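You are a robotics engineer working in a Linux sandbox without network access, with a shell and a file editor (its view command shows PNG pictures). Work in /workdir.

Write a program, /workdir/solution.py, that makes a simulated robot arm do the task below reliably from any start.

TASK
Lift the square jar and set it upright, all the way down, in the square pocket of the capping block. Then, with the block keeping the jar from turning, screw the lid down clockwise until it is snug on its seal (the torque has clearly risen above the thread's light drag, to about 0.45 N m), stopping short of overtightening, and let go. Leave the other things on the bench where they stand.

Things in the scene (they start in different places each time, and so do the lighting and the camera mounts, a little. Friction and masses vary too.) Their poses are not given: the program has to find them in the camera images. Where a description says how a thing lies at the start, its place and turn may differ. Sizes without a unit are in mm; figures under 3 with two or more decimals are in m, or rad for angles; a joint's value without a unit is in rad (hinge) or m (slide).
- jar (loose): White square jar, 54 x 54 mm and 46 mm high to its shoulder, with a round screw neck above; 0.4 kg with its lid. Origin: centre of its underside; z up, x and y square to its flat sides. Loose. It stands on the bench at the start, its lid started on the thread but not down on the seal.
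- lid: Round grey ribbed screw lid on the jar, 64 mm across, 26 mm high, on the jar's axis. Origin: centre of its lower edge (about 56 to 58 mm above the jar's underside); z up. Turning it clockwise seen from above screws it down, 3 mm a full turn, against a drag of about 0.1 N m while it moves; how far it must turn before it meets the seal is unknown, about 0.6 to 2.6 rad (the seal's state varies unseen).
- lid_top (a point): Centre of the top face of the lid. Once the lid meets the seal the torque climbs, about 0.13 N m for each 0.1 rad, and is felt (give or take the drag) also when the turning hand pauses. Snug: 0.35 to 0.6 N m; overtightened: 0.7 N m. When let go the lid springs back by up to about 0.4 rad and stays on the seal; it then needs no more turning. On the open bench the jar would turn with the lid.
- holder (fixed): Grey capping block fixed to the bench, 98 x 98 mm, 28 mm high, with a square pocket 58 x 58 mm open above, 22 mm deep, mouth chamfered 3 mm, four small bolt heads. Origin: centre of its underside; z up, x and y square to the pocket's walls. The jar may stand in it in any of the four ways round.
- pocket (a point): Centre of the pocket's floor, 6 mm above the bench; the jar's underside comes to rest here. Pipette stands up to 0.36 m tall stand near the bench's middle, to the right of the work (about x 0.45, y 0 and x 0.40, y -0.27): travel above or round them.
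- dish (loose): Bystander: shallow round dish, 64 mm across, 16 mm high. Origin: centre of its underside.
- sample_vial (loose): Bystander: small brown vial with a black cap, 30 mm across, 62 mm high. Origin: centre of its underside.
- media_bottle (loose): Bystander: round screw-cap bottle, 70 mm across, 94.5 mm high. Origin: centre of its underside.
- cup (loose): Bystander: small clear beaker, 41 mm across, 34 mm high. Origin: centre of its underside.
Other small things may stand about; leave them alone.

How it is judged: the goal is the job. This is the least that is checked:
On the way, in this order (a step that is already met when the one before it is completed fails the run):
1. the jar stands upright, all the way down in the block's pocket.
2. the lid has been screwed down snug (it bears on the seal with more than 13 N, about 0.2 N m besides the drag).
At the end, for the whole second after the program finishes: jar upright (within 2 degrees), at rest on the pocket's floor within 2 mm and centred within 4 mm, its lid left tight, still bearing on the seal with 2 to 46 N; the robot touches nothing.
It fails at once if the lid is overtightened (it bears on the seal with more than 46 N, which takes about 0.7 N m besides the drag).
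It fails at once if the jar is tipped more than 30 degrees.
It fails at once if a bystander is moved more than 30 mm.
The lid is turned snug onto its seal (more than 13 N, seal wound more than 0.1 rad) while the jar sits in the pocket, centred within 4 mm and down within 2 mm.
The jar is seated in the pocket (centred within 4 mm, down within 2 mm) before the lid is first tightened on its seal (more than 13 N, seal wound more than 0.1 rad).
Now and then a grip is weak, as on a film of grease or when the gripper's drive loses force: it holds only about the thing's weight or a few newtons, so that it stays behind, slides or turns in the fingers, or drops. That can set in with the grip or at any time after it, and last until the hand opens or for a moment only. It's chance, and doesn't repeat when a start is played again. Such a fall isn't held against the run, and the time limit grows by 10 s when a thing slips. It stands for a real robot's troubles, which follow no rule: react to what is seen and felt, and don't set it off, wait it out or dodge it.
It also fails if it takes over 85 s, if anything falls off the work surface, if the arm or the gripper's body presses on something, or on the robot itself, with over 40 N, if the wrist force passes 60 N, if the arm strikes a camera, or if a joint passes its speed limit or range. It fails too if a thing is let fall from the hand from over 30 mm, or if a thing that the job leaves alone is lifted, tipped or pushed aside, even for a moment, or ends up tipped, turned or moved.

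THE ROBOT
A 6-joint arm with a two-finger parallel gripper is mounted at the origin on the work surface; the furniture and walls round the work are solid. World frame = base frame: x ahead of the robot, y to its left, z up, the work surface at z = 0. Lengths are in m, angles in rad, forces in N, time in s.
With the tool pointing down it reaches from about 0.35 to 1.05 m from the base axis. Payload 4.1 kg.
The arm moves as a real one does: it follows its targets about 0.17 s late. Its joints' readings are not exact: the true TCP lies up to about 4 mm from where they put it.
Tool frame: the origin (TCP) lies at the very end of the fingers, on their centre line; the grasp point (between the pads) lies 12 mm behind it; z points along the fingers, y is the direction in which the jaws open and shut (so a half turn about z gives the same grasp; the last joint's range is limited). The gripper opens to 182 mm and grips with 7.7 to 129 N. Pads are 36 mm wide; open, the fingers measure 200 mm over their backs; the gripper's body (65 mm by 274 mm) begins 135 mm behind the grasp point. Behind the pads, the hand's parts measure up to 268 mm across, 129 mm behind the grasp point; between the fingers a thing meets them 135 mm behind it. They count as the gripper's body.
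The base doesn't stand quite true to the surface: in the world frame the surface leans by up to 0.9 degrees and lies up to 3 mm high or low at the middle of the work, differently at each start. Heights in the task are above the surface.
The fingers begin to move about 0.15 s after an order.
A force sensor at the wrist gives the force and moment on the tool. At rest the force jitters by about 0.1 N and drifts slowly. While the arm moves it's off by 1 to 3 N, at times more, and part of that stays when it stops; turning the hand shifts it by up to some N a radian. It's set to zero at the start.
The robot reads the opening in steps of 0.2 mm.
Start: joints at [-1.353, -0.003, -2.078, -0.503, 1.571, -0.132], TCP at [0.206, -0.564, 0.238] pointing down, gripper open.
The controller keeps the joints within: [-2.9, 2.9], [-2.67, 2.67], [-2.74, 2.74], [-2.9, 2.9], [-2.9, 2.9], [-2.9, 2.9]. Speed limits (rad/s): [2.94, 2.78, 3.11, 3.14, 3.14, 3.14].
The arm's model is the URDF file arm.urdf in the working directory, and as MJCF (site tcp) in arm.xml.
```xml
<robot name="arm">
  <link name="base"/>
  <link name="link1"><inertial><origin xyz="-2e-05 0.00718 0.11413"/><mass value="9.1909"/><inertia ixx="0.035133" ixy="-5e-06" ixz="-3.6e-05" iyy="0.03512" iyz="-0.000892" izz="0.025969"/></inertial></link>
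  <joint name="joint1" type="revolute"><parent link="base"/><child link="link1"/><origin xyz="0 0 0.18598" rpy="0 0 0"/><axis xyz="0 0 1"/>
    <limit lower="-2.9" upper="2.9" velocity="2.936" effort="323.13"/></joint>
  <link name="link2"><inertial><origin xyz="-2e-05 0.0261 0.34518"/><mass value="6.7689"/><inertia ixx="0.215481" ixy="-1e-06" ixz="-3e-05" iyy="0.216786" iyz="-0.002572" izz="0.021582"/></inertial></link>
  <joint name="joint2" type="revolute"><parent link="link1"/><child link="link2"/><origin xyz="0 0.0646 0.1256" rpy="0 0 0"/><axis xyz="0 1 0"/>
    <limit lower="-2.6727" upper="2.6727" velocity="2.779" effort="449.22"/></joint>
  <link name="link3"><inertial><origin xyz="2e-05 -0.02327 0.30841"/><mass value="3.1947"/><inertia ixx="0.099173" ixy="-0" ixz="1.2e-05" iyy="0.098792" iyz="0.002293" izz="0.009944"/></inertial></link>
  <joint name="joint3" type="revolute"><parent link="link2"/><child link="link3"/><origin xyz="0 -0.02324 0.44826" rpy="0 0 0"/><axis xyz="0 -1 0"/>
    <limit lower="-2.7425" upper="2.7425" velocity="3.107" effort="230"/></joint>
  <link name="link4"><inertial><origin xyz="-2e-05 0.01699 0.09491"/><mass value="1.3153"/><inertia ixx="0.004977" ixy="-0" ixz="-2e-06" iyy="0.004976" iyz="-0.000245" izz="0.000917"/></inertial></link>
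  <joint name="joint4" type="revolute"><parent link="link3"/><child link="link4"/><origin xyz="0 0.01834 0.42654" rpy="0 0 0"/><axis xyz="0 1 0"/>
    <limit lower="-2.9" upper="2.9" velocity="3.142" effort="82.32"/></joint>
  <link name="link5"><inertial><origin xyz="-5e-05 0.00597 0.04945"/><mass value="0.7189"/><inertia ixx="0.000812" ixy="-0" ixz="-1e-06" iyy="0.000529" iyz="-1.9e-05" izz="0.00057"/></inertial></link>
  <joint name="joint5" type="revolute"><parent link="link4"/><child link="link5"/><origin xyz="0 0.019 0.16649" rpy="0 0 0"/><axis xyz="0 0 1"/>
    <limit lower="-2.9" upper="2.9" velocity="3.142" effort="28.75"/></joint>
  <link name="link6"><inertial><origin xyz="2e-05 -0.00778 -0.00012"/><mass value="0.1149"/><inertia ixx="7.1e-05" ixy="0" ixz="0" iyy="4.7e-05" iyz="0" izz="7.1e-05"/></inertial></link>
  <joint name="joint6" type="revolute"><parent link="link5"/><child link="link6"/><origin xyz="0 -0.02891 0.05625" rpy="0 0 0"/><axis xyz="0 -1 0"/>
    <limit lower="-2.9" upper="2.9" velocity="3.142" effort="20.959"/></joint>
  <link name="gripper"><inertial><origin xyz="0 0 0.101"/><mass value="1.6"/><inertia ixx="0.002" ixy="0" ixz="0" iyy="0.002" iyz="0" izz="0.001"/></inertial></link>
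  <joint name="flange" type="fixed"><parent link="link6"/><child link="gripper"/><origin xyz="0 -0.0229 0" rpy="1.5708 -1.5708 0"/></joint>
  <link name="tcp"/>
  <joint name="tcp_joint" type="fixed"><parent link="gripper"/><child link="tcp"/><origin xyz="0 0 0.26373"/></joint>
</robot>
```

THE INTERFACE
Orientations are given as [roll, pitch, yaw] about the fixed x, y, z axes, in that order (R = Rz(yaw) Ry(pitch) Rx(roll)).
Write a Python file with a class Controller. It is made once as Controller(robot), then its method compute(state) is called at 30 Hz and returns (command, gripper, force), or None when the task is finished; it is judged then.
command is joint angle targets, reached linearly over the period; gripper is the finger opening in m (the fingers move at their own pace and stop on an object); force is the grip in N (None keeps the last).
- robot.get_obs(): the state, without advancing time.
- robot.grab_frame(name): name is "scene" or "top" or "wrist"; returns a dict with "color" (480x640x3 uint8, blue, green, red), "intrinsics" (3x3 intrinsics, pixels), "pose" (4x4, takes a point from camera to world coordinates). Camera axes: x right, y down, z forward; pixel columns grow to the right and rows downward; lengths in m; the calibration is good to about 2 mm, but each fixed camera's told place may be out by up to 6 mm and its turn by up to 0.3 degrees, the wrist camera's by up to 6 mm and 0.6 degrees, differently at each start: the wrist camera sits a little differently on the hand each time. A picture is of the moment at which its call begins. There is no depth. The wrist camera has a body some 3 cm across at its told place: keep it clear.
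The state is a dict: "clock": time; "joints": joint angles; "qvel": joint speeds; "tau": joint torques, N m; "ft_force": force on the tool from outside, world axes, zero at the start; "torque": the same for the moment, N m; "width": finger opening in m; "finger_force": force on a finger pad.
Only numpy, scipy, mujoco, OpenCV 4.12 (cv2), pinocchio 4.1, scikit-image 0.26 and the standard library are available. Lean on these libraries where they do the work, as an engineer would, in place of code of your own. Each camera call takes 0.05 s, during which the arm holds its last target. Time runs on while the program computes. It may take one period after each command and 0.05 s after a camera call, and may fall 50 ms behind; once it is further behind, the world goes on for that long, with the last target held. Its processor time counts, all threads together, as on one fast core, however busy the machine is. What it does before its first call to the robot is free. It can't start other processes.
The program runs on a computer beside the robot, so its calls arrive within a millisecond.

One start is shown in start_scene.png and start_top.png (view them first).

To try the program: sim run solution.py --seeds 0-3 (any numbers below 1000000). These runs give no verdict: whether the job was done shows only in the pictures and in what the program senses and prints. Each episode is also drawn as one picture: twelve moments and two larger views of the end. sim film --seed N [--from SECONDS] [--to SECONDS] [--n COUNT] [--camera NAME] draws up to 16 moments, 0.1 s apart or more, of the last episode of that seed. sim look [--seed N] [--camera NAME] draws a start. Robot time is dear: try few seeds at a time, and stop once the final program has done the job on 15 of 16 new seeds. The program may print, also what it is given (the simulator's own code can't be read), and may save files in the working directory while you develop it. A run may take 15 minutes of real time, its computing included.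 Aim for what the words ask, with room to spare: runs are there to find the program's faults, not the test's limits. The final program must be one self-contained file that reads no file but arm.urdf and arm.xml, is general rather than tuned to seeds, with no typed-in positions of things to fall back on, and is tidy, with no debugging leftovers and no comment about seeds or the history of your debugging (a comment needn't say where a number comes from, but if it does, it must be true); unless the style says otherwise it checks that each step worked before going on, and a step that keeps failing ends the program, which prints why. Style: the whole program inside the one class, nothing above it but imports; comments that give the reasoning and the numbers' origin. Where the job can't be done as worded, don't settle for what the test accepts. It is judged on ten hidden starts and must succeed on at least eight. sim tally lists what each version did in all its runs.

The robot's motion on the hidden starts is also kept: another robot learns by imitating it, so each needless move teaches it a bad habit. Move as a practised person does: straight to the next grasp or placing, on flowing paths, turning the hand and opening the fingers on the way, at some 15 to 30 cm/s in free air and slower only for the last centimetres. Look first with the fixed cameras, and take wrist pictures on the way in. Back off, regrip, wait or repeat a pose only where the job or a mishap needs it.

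```bash
cd /workdir; ls -la; cat arm.xml; sim --help; nproc
```

View /workdir/start_scene.png

View /workdir/start_top.png

```text
total 884
drwxr-xr-x  3 agent agent   4096 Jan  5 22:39 .
drwxr-xr-x 23 root  root    4096 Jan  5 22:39 ..
-rw-r--r--  1 agent agent   3058 Jan  1  1970 arm.urdf
-rw-r--r--  1 agent agent   2097 Jan  1  1970 arm.xml
drwxr-xr-x  2 agent agent   4096 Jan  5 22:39 pics
-rw-r--r--  1 agent agent 498588 Jan  1  1970 start_scene.png
-rw-r--r--  1 agent agent 382015 Jan  1  1970 start_top.png
<mujoco model="arm">
  <compiler angle="radian" eulerseq="XYZ"/>
  <worldbody>
    <body name="link1" pos="0 0 0.18598" euler="0 0 0">
      <joint name="joint1" axis="0 0 1" range="-2.9 2.9" armature="11.9"/>
      <inertial pos="-2e-05 0.00718 0.11413" mass="9.1909" fullinertia="0.035133 0.03512 0.025969 -5e-06 -3.6e-05 -0.000892"/>
      <body name="link2" pos="0 0.0646 0.1256" euler="0 0 0">
        <joint name="joint2" axis="0 1 0" range="-2.6727 2.6727" armature="20.3"/>
        <inertial pos="-2e-05 0.0261 0.34518" mass="6.7689" fullinertia="0.215481 0.216786 0.021582 -1e-06 -3e-05 -0.002572"/>
        <body name="link3" pos="0 -0.02324 0.44826" euler="0 0 0">
          <joint name="joint3" axis="0 -1 0" range="-2.7425 2.7425" armature="6.98"/>
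          <inertial pos="2e-05 -0.02327 0.30841" mass="3.1947" fullinertia="0.099173 0.098792 0.009944 -0 1.2e-05 0.002293"/>
          <body name="link4" pos="0 0.01834 0.42654" euler="0 0 0">
            <joint name="joint4" axis="0 1 0" range="-2.9 2.9" armature="0.504"/>
            <inertial pos="-2e-05 0.01699 0.09491" mass="1.3153" fullinertia="0.004977 0.004976 0.000917 -0 -2e-06 -0.000245"/>
            <body name="link5" pos="0 0.019 0.16649" euler="0 0 0">
              <joint name="joint5" axis="0 0 1" range="-2.9 2.9" armature="0.152"/>
              <inertial pos="-5e-05 0.00597 0.04945" mass="0.7189" fullinertia="0.000812 0.000529 0.00057 -0 -1e-06 -1.9e-05"/>
              <body name="link6" pos="0 -0.02891 0.05625" euler="0 0 0">
                <joint name="joint6" axis="0 -1 0" range="-2.9 2.9" armature="0.114"/>
                <inertial pos="2e-05 -0.00778 -0.00012" mass="0.1149" fullinertia="7.1e-05 4.7e-05 7.1e-05 0 0 0"/>
                <body name="gripper" pos="0 -0.0229 0" euler="1.5708 -1.5708 0">
                  <inertial pos="0 0 0.101" mass="1.6" diaginertia="0.002 0.002 0.001"/>
                  <site name="tcp" pos="0 0 0.26373"/>
                </body>
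              </body>
            </body>
          </body>
        </body>
      </body>
    </body>
  </worldbody>
</mujoco>usage: sim [-h] {run,look,film,tally} ...

positional arguments:
  {run,look,film,tally}

options:
  -h, --help            show this help message and exit
4
```

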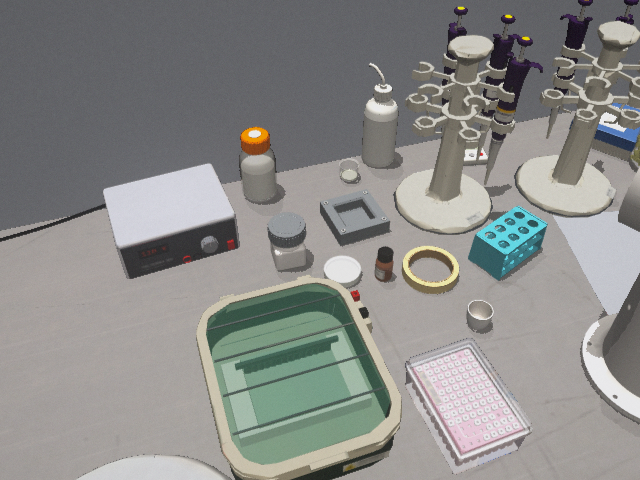

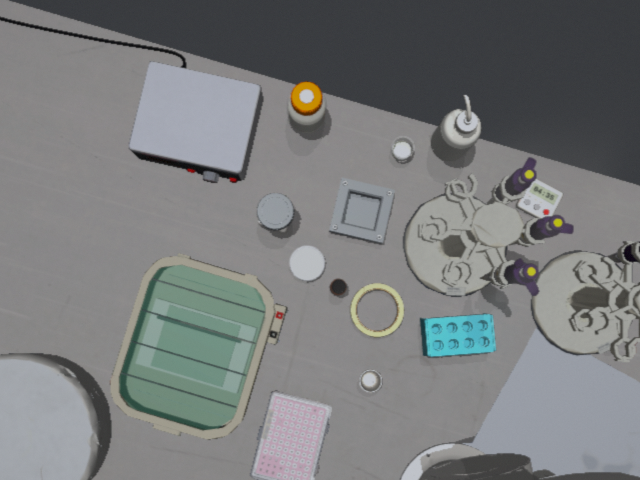

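```bash
cd /workdir; ls -la . pics; for c in run look film tally; do sim $c --help; done; sim tally; python3 -c "import cv2,mujoco,scipy;print(cv2.__version__,mujoco.__version__,scipy.__version__)"; python3 -c "import matplotlib"
```

```text
.:
total 884
drwxr-xr-x  3 agent agent   4096 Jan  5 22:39 .
drwxr-xr-x 23 root  root    4096 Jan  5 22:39 ..
-rw-r--r--  1 agent agent   3058 Jan  1  1970 arm.urdf
-rw-r--r--  1 agent agent   2097 Jan  1  1970 arm.xml
drwxr-xr-x  2 agent agent   4096 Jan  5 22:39 pics
-rw-r--r--  1 agent agent 498588 Jan  1  1970 start_scene.png
-rw-r--r--  1 agent agent 382015 Jan  1  1970 start_top.png

pics:
total 8
drwxr-xr-x 2 agent agent 4096 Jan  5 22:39 .
drwxr-xr-x 3 agent agent 4096 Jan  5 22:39 ..
usage: sim run [-h] [--seeds SEEDS] [--film] program

positional arguments:
  program

options:
  -h, --help     show this help message and exit
  --seeds SEEDS
  --film
usage: sim look [-h] [--seed SEED] [--camera CAMERA]

options:
  -h, --help       show this help message and exit
  --seed SEED
  --camera CAMERA
usage: sim film [-h] [--seed SEED] [--from START] [--to STOP] [--n N]
                [--camera CAMERA]

options:
  -h, --help       show this help message and exit
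  --seed SEED
  --from START
  --to STOP
  --n N
  --camera CAMERA
usage: sim tally [-h] [program]

positional arguments:
  program

options:
  -h, --help  show this help message and exit
no runs yet
4.12.0 3.10.0 1.16.1
Traceback (most recent call last):
  File "<string>", line 1, in <module>
    import matplotlib
ModuleNotFoundError: No module named 'matplotlib'
```

```bash
cd /workdir; mkdir -p data; cat > grab.py <<'E'
import numpy as np, pickle, hashlib
class Controller:
    def __init__(s, robot):
        s.r=robot
    def compute(s, st):
        d={n:s.r.grab_frame(n) for n in ("scene","top","wrist")}
        d['st']=st
        h=hashlib.md5(d['top']['pose'].tobytes()).hexdigest()[:6]
        pickle.dump(d,open(f'data/start_{h}.pkl','wb'))
        np.set_printoptions(precision=4,suppress=True)
        print(h)
        return None
E
time sim run grab.py --seeds 0-11; ls data pics
```

```text
seed 0: ran (1.45 s)
  peaks (forces smoothed over 0.04 s; joint_speed as a share of its limit): {'wrist_N': 0.03, 'joint_speed': 0.0}
  printed:
    e33203
seed 1: ran (1.45 s)
  peaks (forces smoothed over 0.04 s; joint_speed as a share of its limit): {'wrist_N': 0.02, 'joint_speed': 0.0}
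  printed:
    0403a8
seed 2: ran (1.45 s)
  peaks (forces smoothed over 0.04 s; joint_speed as a share of its limit): {'wrist_N': 0.03, 'joint_speed': 0.0}
  printed:
    86b409
seed 3: ran (1.45 s)
  peaks (forces smoothed over 0.04 s; joint_speed as a share of its limit): {'wrist_N': 0.02, 'joint_speed': 0.0}
  printed:
    18a440
seed 4: ran (1.45 s)
  peaks (forces smoothed over 0.04 s; joint_speed as a share of its limit): {'wrist_N': 0.03, 'joint_speed': 0.0}
  printed:
    330012
seed 5: ran (1.45 s)
  peaks (forces smoothed over 0.04 s; joint_speed as a share of its limit): {'wrist_N': 0.02, 'joint_speed': 0.0}
  printed:
    650ce7
seed 6: ran (1.45 s)
  peaks (forces smoothed over 0.04 s; joint_speed as a share of its limit): {'wrist_N': 0.03, 'joint_speed': 0.0}
  printed:
    838795
seed 7: ran (1.45 s)
  peaks (forces smoothed over 0.04 s; joint_speed as a share of its limit): {'wrist_N': 0.03, 'joint_speed': 0.0}
  printed:
    f9cead
seed 8: ran (1.45 s)
  peaks (forces smoothed over 0.04 s; joint_speed as a share of its limit): {'wrist_N': 0.02, 'joint_speed': 0.0}
  printed:
    99856f
seed 9: ran (1.45 s)
  peaks (forces smoothed over 0.04 s; joint_speed as a share of its limit): {'wrist_N': 0.03, 'joint_speed': 0.0}
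  printed:
    761cf3
seed 10: ran (1.45 s)
  peaks (forces smoothed over 0.04 s; joint_speed as a share of its limit): {'wrist_N': 0.03, 'joint_speed': 0.0}
  printed:
    41413c
seed 11: ran (1.45 s)
  peaks (forces smoothed over 0.04 s; joint_speed as a share of its limit): {'wrist_N': 0.02, 'joint_speed': 0.0}
  printed:
    f13411
12 run
data:
start_0403a8.pkl
start_18a440.pkl
start_330012.pkl
start_41413c.pkl
start_650ce7.pkl
start_761cf3.pkl
start_838795.pkl
start_86b409.pkl
start_99856f.pkl
start_e33203.pkl
start_f13411.pkl
start_f9cead.pkl

pics:

real	0m20.111s
user	0m0.033s
sys	0m0.005s
```

```bash
cd /workdir; i=0; for h in e33203 0403a8 86b409 18a440 330012 650ce7 838795 f9cead 99856f 761cf3 41413c f13411; do mv data/start_$h.pkl data/s$i.pkl; i=$((i+1)); done
cat > m.py <<'E'
import pickle,cv2,numpy as np
np.set_printoptions(precision=4,suppress=True)
D=[pickle.load(open(f'data/s{i}.pkl','rb')) for i in range(12)]
for n in ('top','scene','wrist'):
    for d in D[:3]: print(n,d[n]['intrinsics'].ravel(),'\n',d[n]['pose'])
for n in ('top','scene'):
    cv2.imwrite(f'{n}.png',np.vstack([np.hstack([D[r*4+c][n]['color'][40:400,100:560] for c in range(4)]) for r in range(3)]))
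cv2.imwrite('wrist.png',D[0]['wrist']['color'])
print(D[0]['st'])
import mujoco
m=mujoco.MjModel.from_xml_path('arm.xml');d=mujoco.MjData(m)
for k in range(3):
  d.qpos[:]=D[k]['st']['joints'];mujoco.mj_kinematics(m,d)
  T=np.eye(4);T[:3,:3]=d.site_xmat[0].reshape(3,3);T[:3,3]=d.site_xpos[0];print(T);print(np.linalg.inv(T)@D[k]['wrist']['pose'])
E
python3 m.py
```

View /workdir/top.png

View /workdir/scene.png

View /workdir/wrist.png

```text
top [783.4259   0.     319.1368   0.     783.4259 238.6571   0.       0.
   1.    ] 
 [[ 0.0027 -0.9942  0.1074  0.3175]
 [-1.     -0.0019  0.0067  0.2723]
 [-0.0065 -0.1075 -0.9942  1.3881]
 [ 0.      0.      0.      1.    ]]
top [783.4259   0.     319.1368   0.     783.4259 238.6571   0.       0.
   1.    ] 
 [[-0.0192 -0.9973  0.0708  0.3341]
 [-0.9998  0.0187 -0.0074  0.2744]
 [ 0.0061 -0.0709 -0.9975  1.3822]
 [ 0.      0.      0.      1.    ]]
top [783.4259   0.     319.1368   0.     783.4259 238.6571   0.       0.
   1.    ] 
 [[-0.0293 -0.9938  0.107   0.2995]
 [-0.9994  0.0309  0.0131  0.251 ]
 [-0.0164 -0.1066 -0.9942  1.4086]
 [ 0.      0.      0.      1.    ]]
scene [587.139    0.     317.4313   0.     587.139  232.3817   0.       0.
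   1.    ] 
 [[-0.5893 -0.5408  0.6003 -0.1514]
 [-0.8075  0.4196 -0.4147  0.6486]
 [-0.0276 -0.729  -0.6839  0.7359]
 [ 0.      0.      0.      1.    ]]
scene [587.139    0.     317.4313   0.     587.139  232.3817   0.       0.
   1.    ] 
 [[-0.5476 -0.5734  0.6094 -0.1263]
 [-0.8367  0.3729 -0.401   0.6737]
 [ 0.0027 -0.7295 -0.6839  0.7392]
 [ 0.      0.      0.      1.    ]]
scene [587.139    0.     317.4313   0.     587.139  232.3817   0.       0.
   1.    ] 
 [[-0.559  -0.5632  0.6086 -0.1582]
 [-0.8291  0.3884 -0.4021  0.6467]
 [-0.01   -0.7293 -0.6841  0.7402]
 [ 0.      0.      0.      1.    ]]
wrist [368.9072   0.     317.641    0.     368.9072 242.8124   0.       0.
   1.    ] 
 [[-0.9396 -0.3333 -0.0779  0.2337]
 [-0.3423  0.9148  0.2143 -0.6405]
 [-0.0001  0.228  -0.9737  0.4806]
 [ 0.      0.      0.      1.    ]]
wrist [368.9072   0.     317.641    0.     368.9072 242.8124   0.       0.
   1.    ] 
 [[-0.9396 -0.3333 -0.0779  0.2337]
 [-0.3423  0.9148  0.2143 -0.6405]
 [-0.0001  0.228  -0.9737  0.4806]
 [ 0.      0.      0.      1.    ]]
wrist [368.9072   0.     317.641    0.     368.9072 242.8124   0.       0.
   1.    ] 
 [[-0.9396 -0.3333 -0.0779  0.2337]
 [-0.3423  0.9148  0.2143 -0.6405]
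 [-0.0001  0.228  -0.9737  0.4806]
 [ 0.      0.      0.      1.    ]]
{'clock': 0.0, 'joints': array([-1.3525, -0.003 , -2.0784, -0.5032,  1.5708, -0.1315]), 'qvel': array([ 0.001 , -0.0008, -0.0023, -0.0011, -0.002 , -0.0002]), 'tau': array([ -0.0796, -39.4328,  37.328 ,  -6.5178,  -0.0175,   0.0215]), 'ft_force': array([0., 0., 0.]), 'torque': array([-0.0001, -0.0012,  0.0007]), 'finger_force': 0.0, 'width': 0.182182}
[[ 0.3427 -0.9394 -0.0003  0.2055]
 [-0.9394 -0.3427  0.0014 -0.5632]
 [-0.0014 -0.0002 -1.      0.2378]
 [ 0.      0.      0.      1.    ]]
[[-0.0004 -0.974  -0.2267  0.0819]
 [ 1.     -0.0004 -0.     -0.    ]
 [-0.0001 -0.2267  0.974  -0.243 ]
 [ 0.      0.      0.      1.    ]]
[[ 0.3427 -0.9394 -0.0003  0.2055]
 [-0.9394 -0.3427  0.0014 -0.5632]
 [-0.0014 -0.0002 -1.      0.2378]
 [ 0.      0.      0.      1.    ]]
[[-0.0004 -0.974  -0.2267  0.0819]
 [ 1.     -0.0004 -0.     -0.    ]
 [-0.0001 -0.2267  0.974  -0.243 ]
 [ 0.      0.      0.      1.    ]]
[[ 0.3427 -0.9394 -0.0003  0.2056]
 [-0.9394 -0.3427  0.0014 -0.5632]
 [-0.0014 -0.0002 -1.      0.2378]
 [ 0.      0.      0.      1.    ]]
[[-0.0004 -0.974  -0.2266  0.0819]
 [ 1.     -0.0004 -0.     -0.    ]
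 [-0.     -0.2266  0.974  -0.243 ]
 [ 0.      0.      0.      1.    ]]
```

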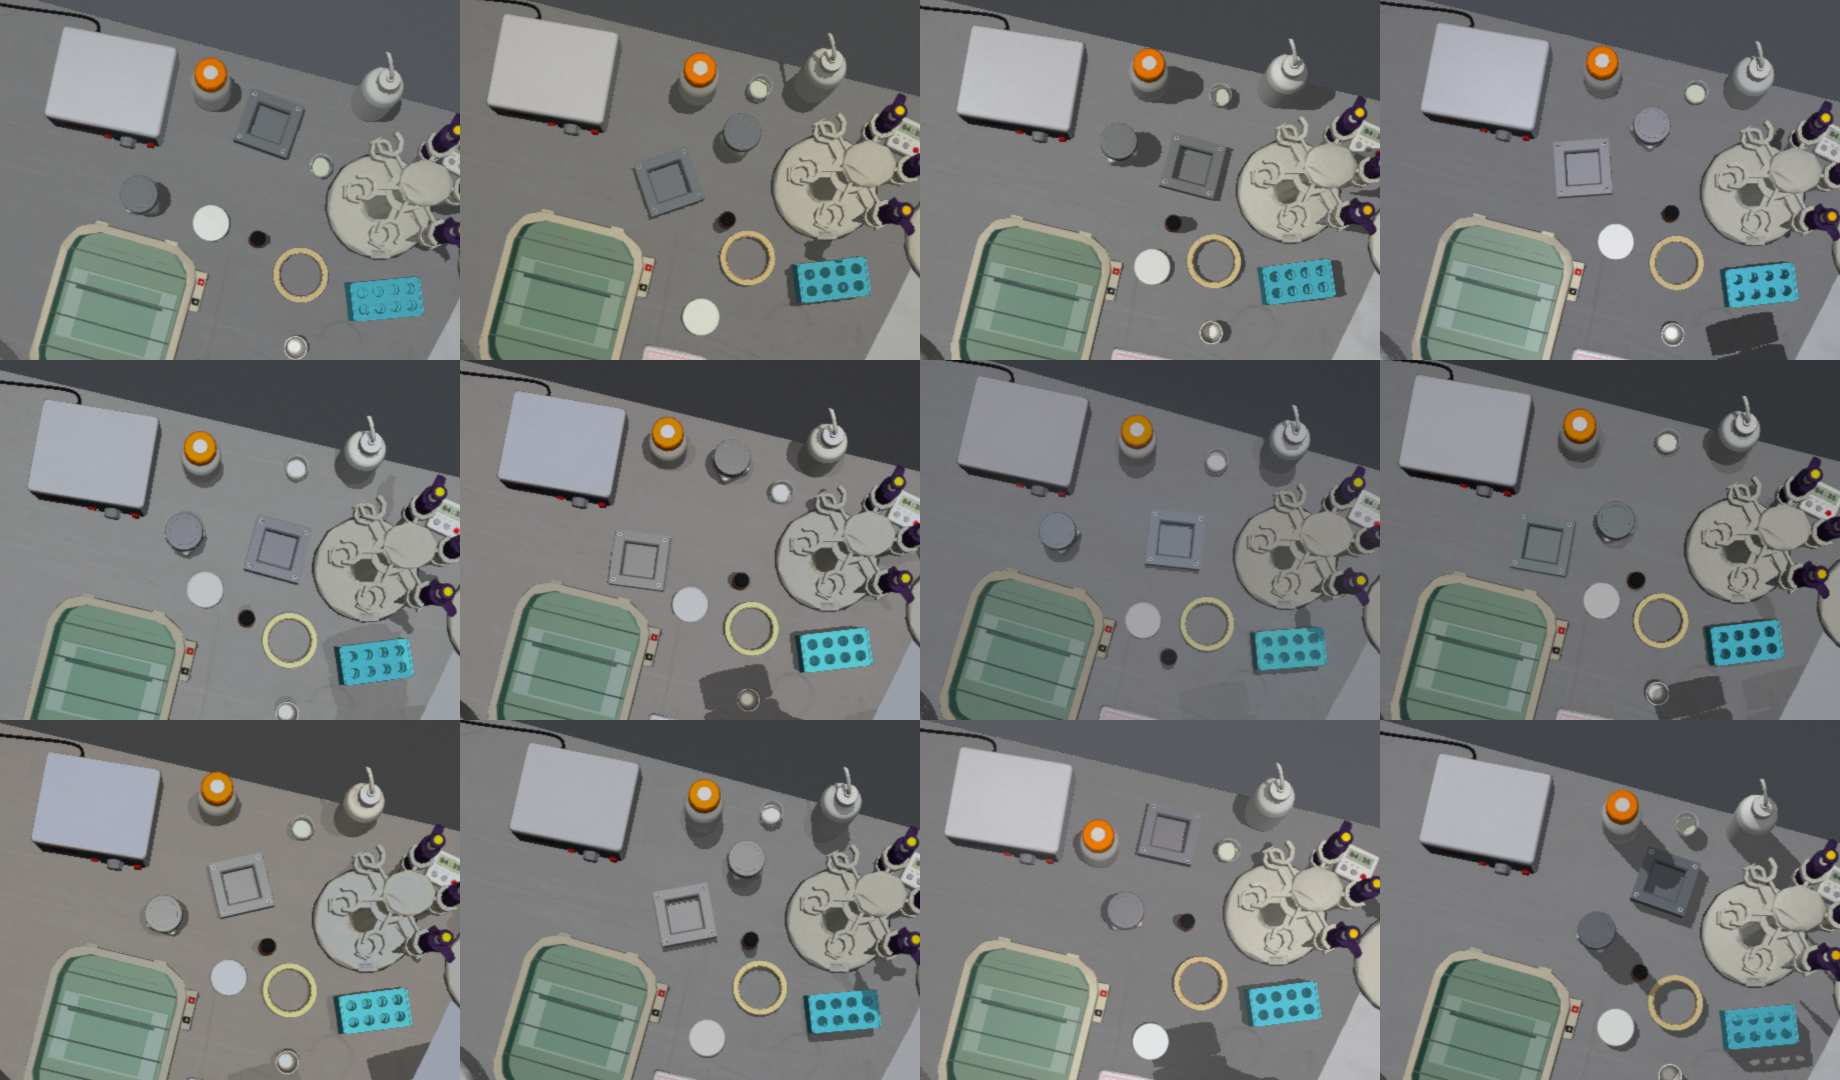

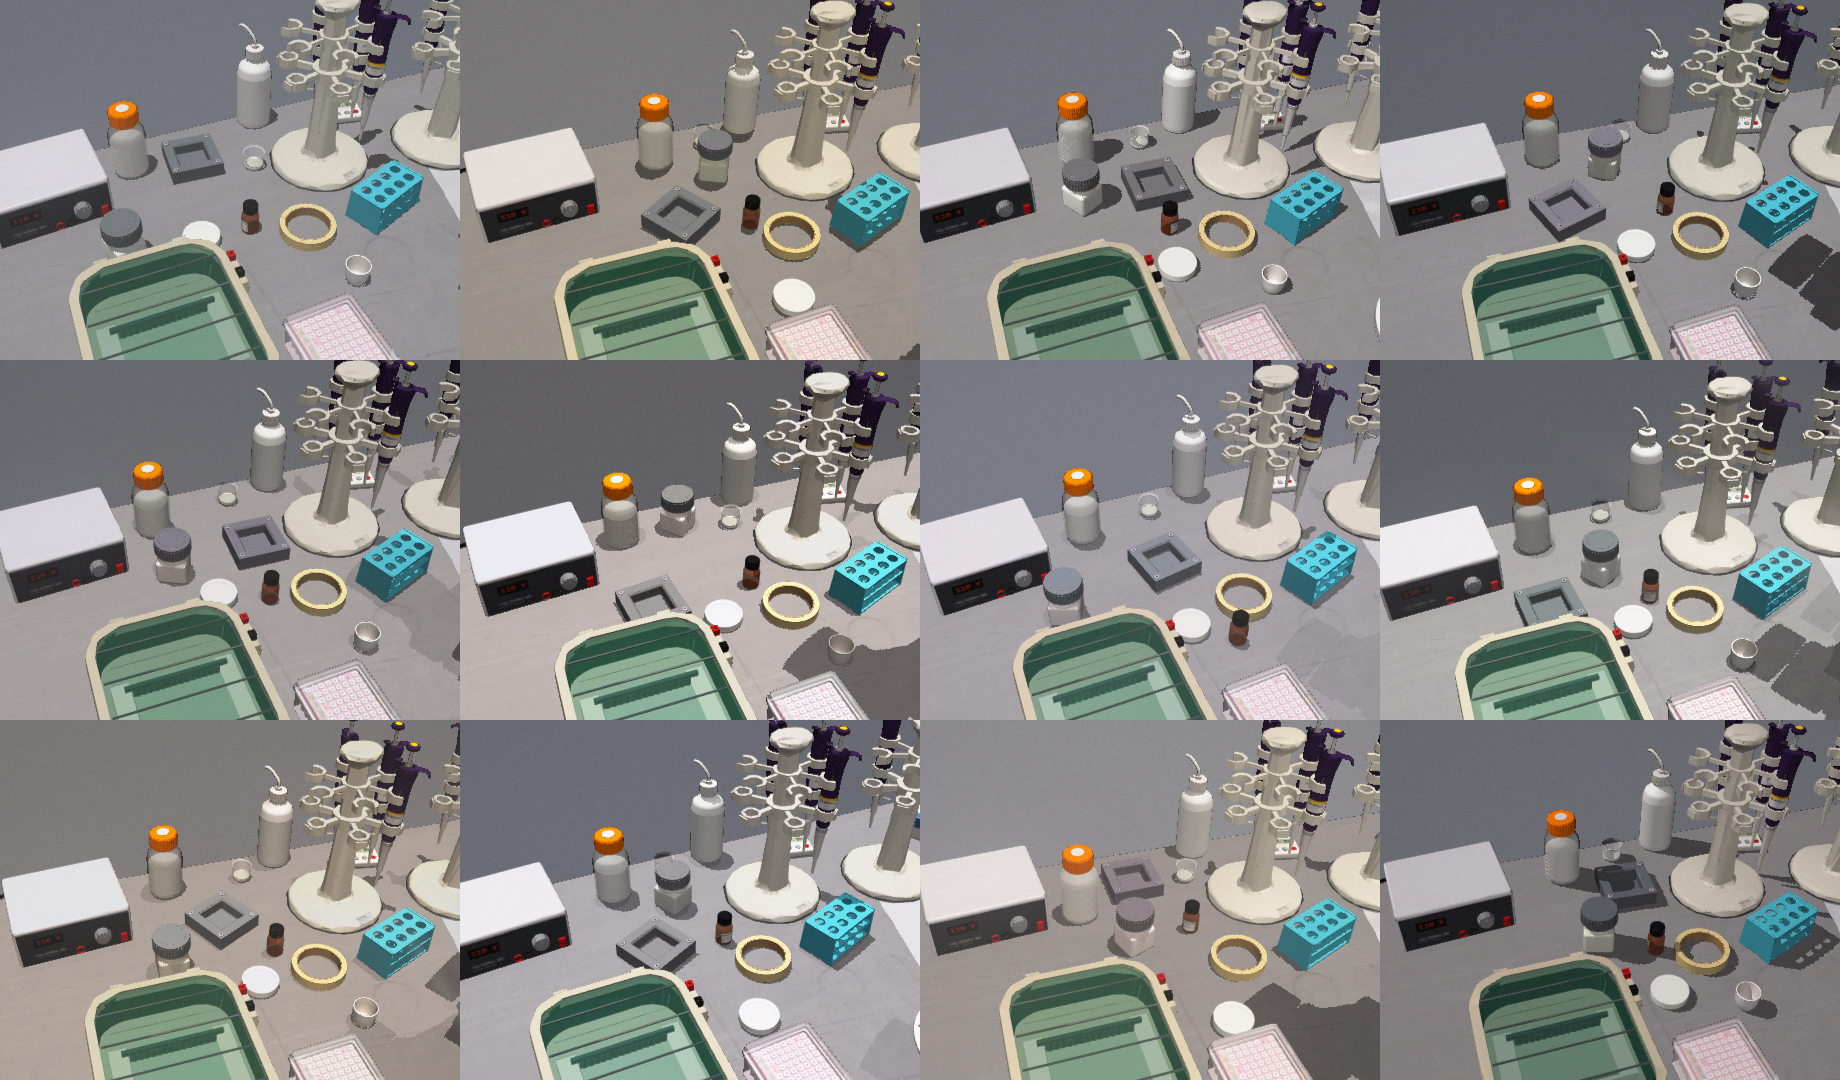

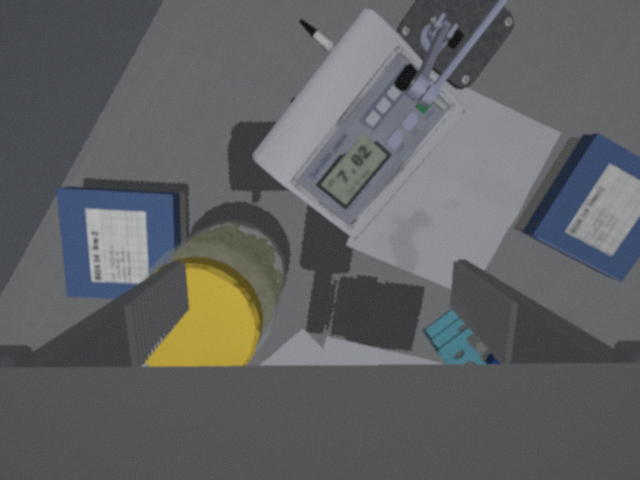

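```bash
cd /workdir; cat > util.py <<'E'
import pickle,cv2,numpy as np
np.set_printoptions(precision=4,suppress=True,linewidth=170)
def load(i): return pickle.load(open(f'data/s{i}.pkl','rb'))
def proj(f,P):
    T=f['pose'];c=(np.asarray(P)-T[:3,3])@T[:3,:3];u=c@f['intrinsics'].T;return u[...,:2]/u[...,2:]
def ray(f,uv):
    d=f['pose'][:3,:3]@np.linalg.solve(f['intrinsics'],[uv[0],uv[1],1]);return f['pose'][:3,3],d/np.linalg.norm(d)
def back(f,uv,z):
    o,d=ray(f,uv);return o+d*(z-o[2])/d[2]
def tri(*rs):
    A=sum(np.eye(3)-np.outer(d,d) for o,d in rs);b=sum((np.eye(3)-np.outer(d,d))@o for o,d in rs);p=np.linalg.solve(A,b)
    return p,[round(float(np.linalg.norm(np.cross(p-o,d))),4) for o,d in rs]
E
python3 -c "
from util import *
d=load(2)
cv2.imwrite('a.png',cv2.resize(d['top']['color'],None,fx=2.5,fy=2.5,interpolation=cv2.INTER_CUBIC))
cv2.imwrite('b.png',cv2.resize(d['scene']['color'],None,fx=2.5,fy=2.5,interpolation=cv2.INTER_CUBIC))
"; sim look --help >/dev/null; ls pics
```

View /workdir/a.png

View /workdir/b.png

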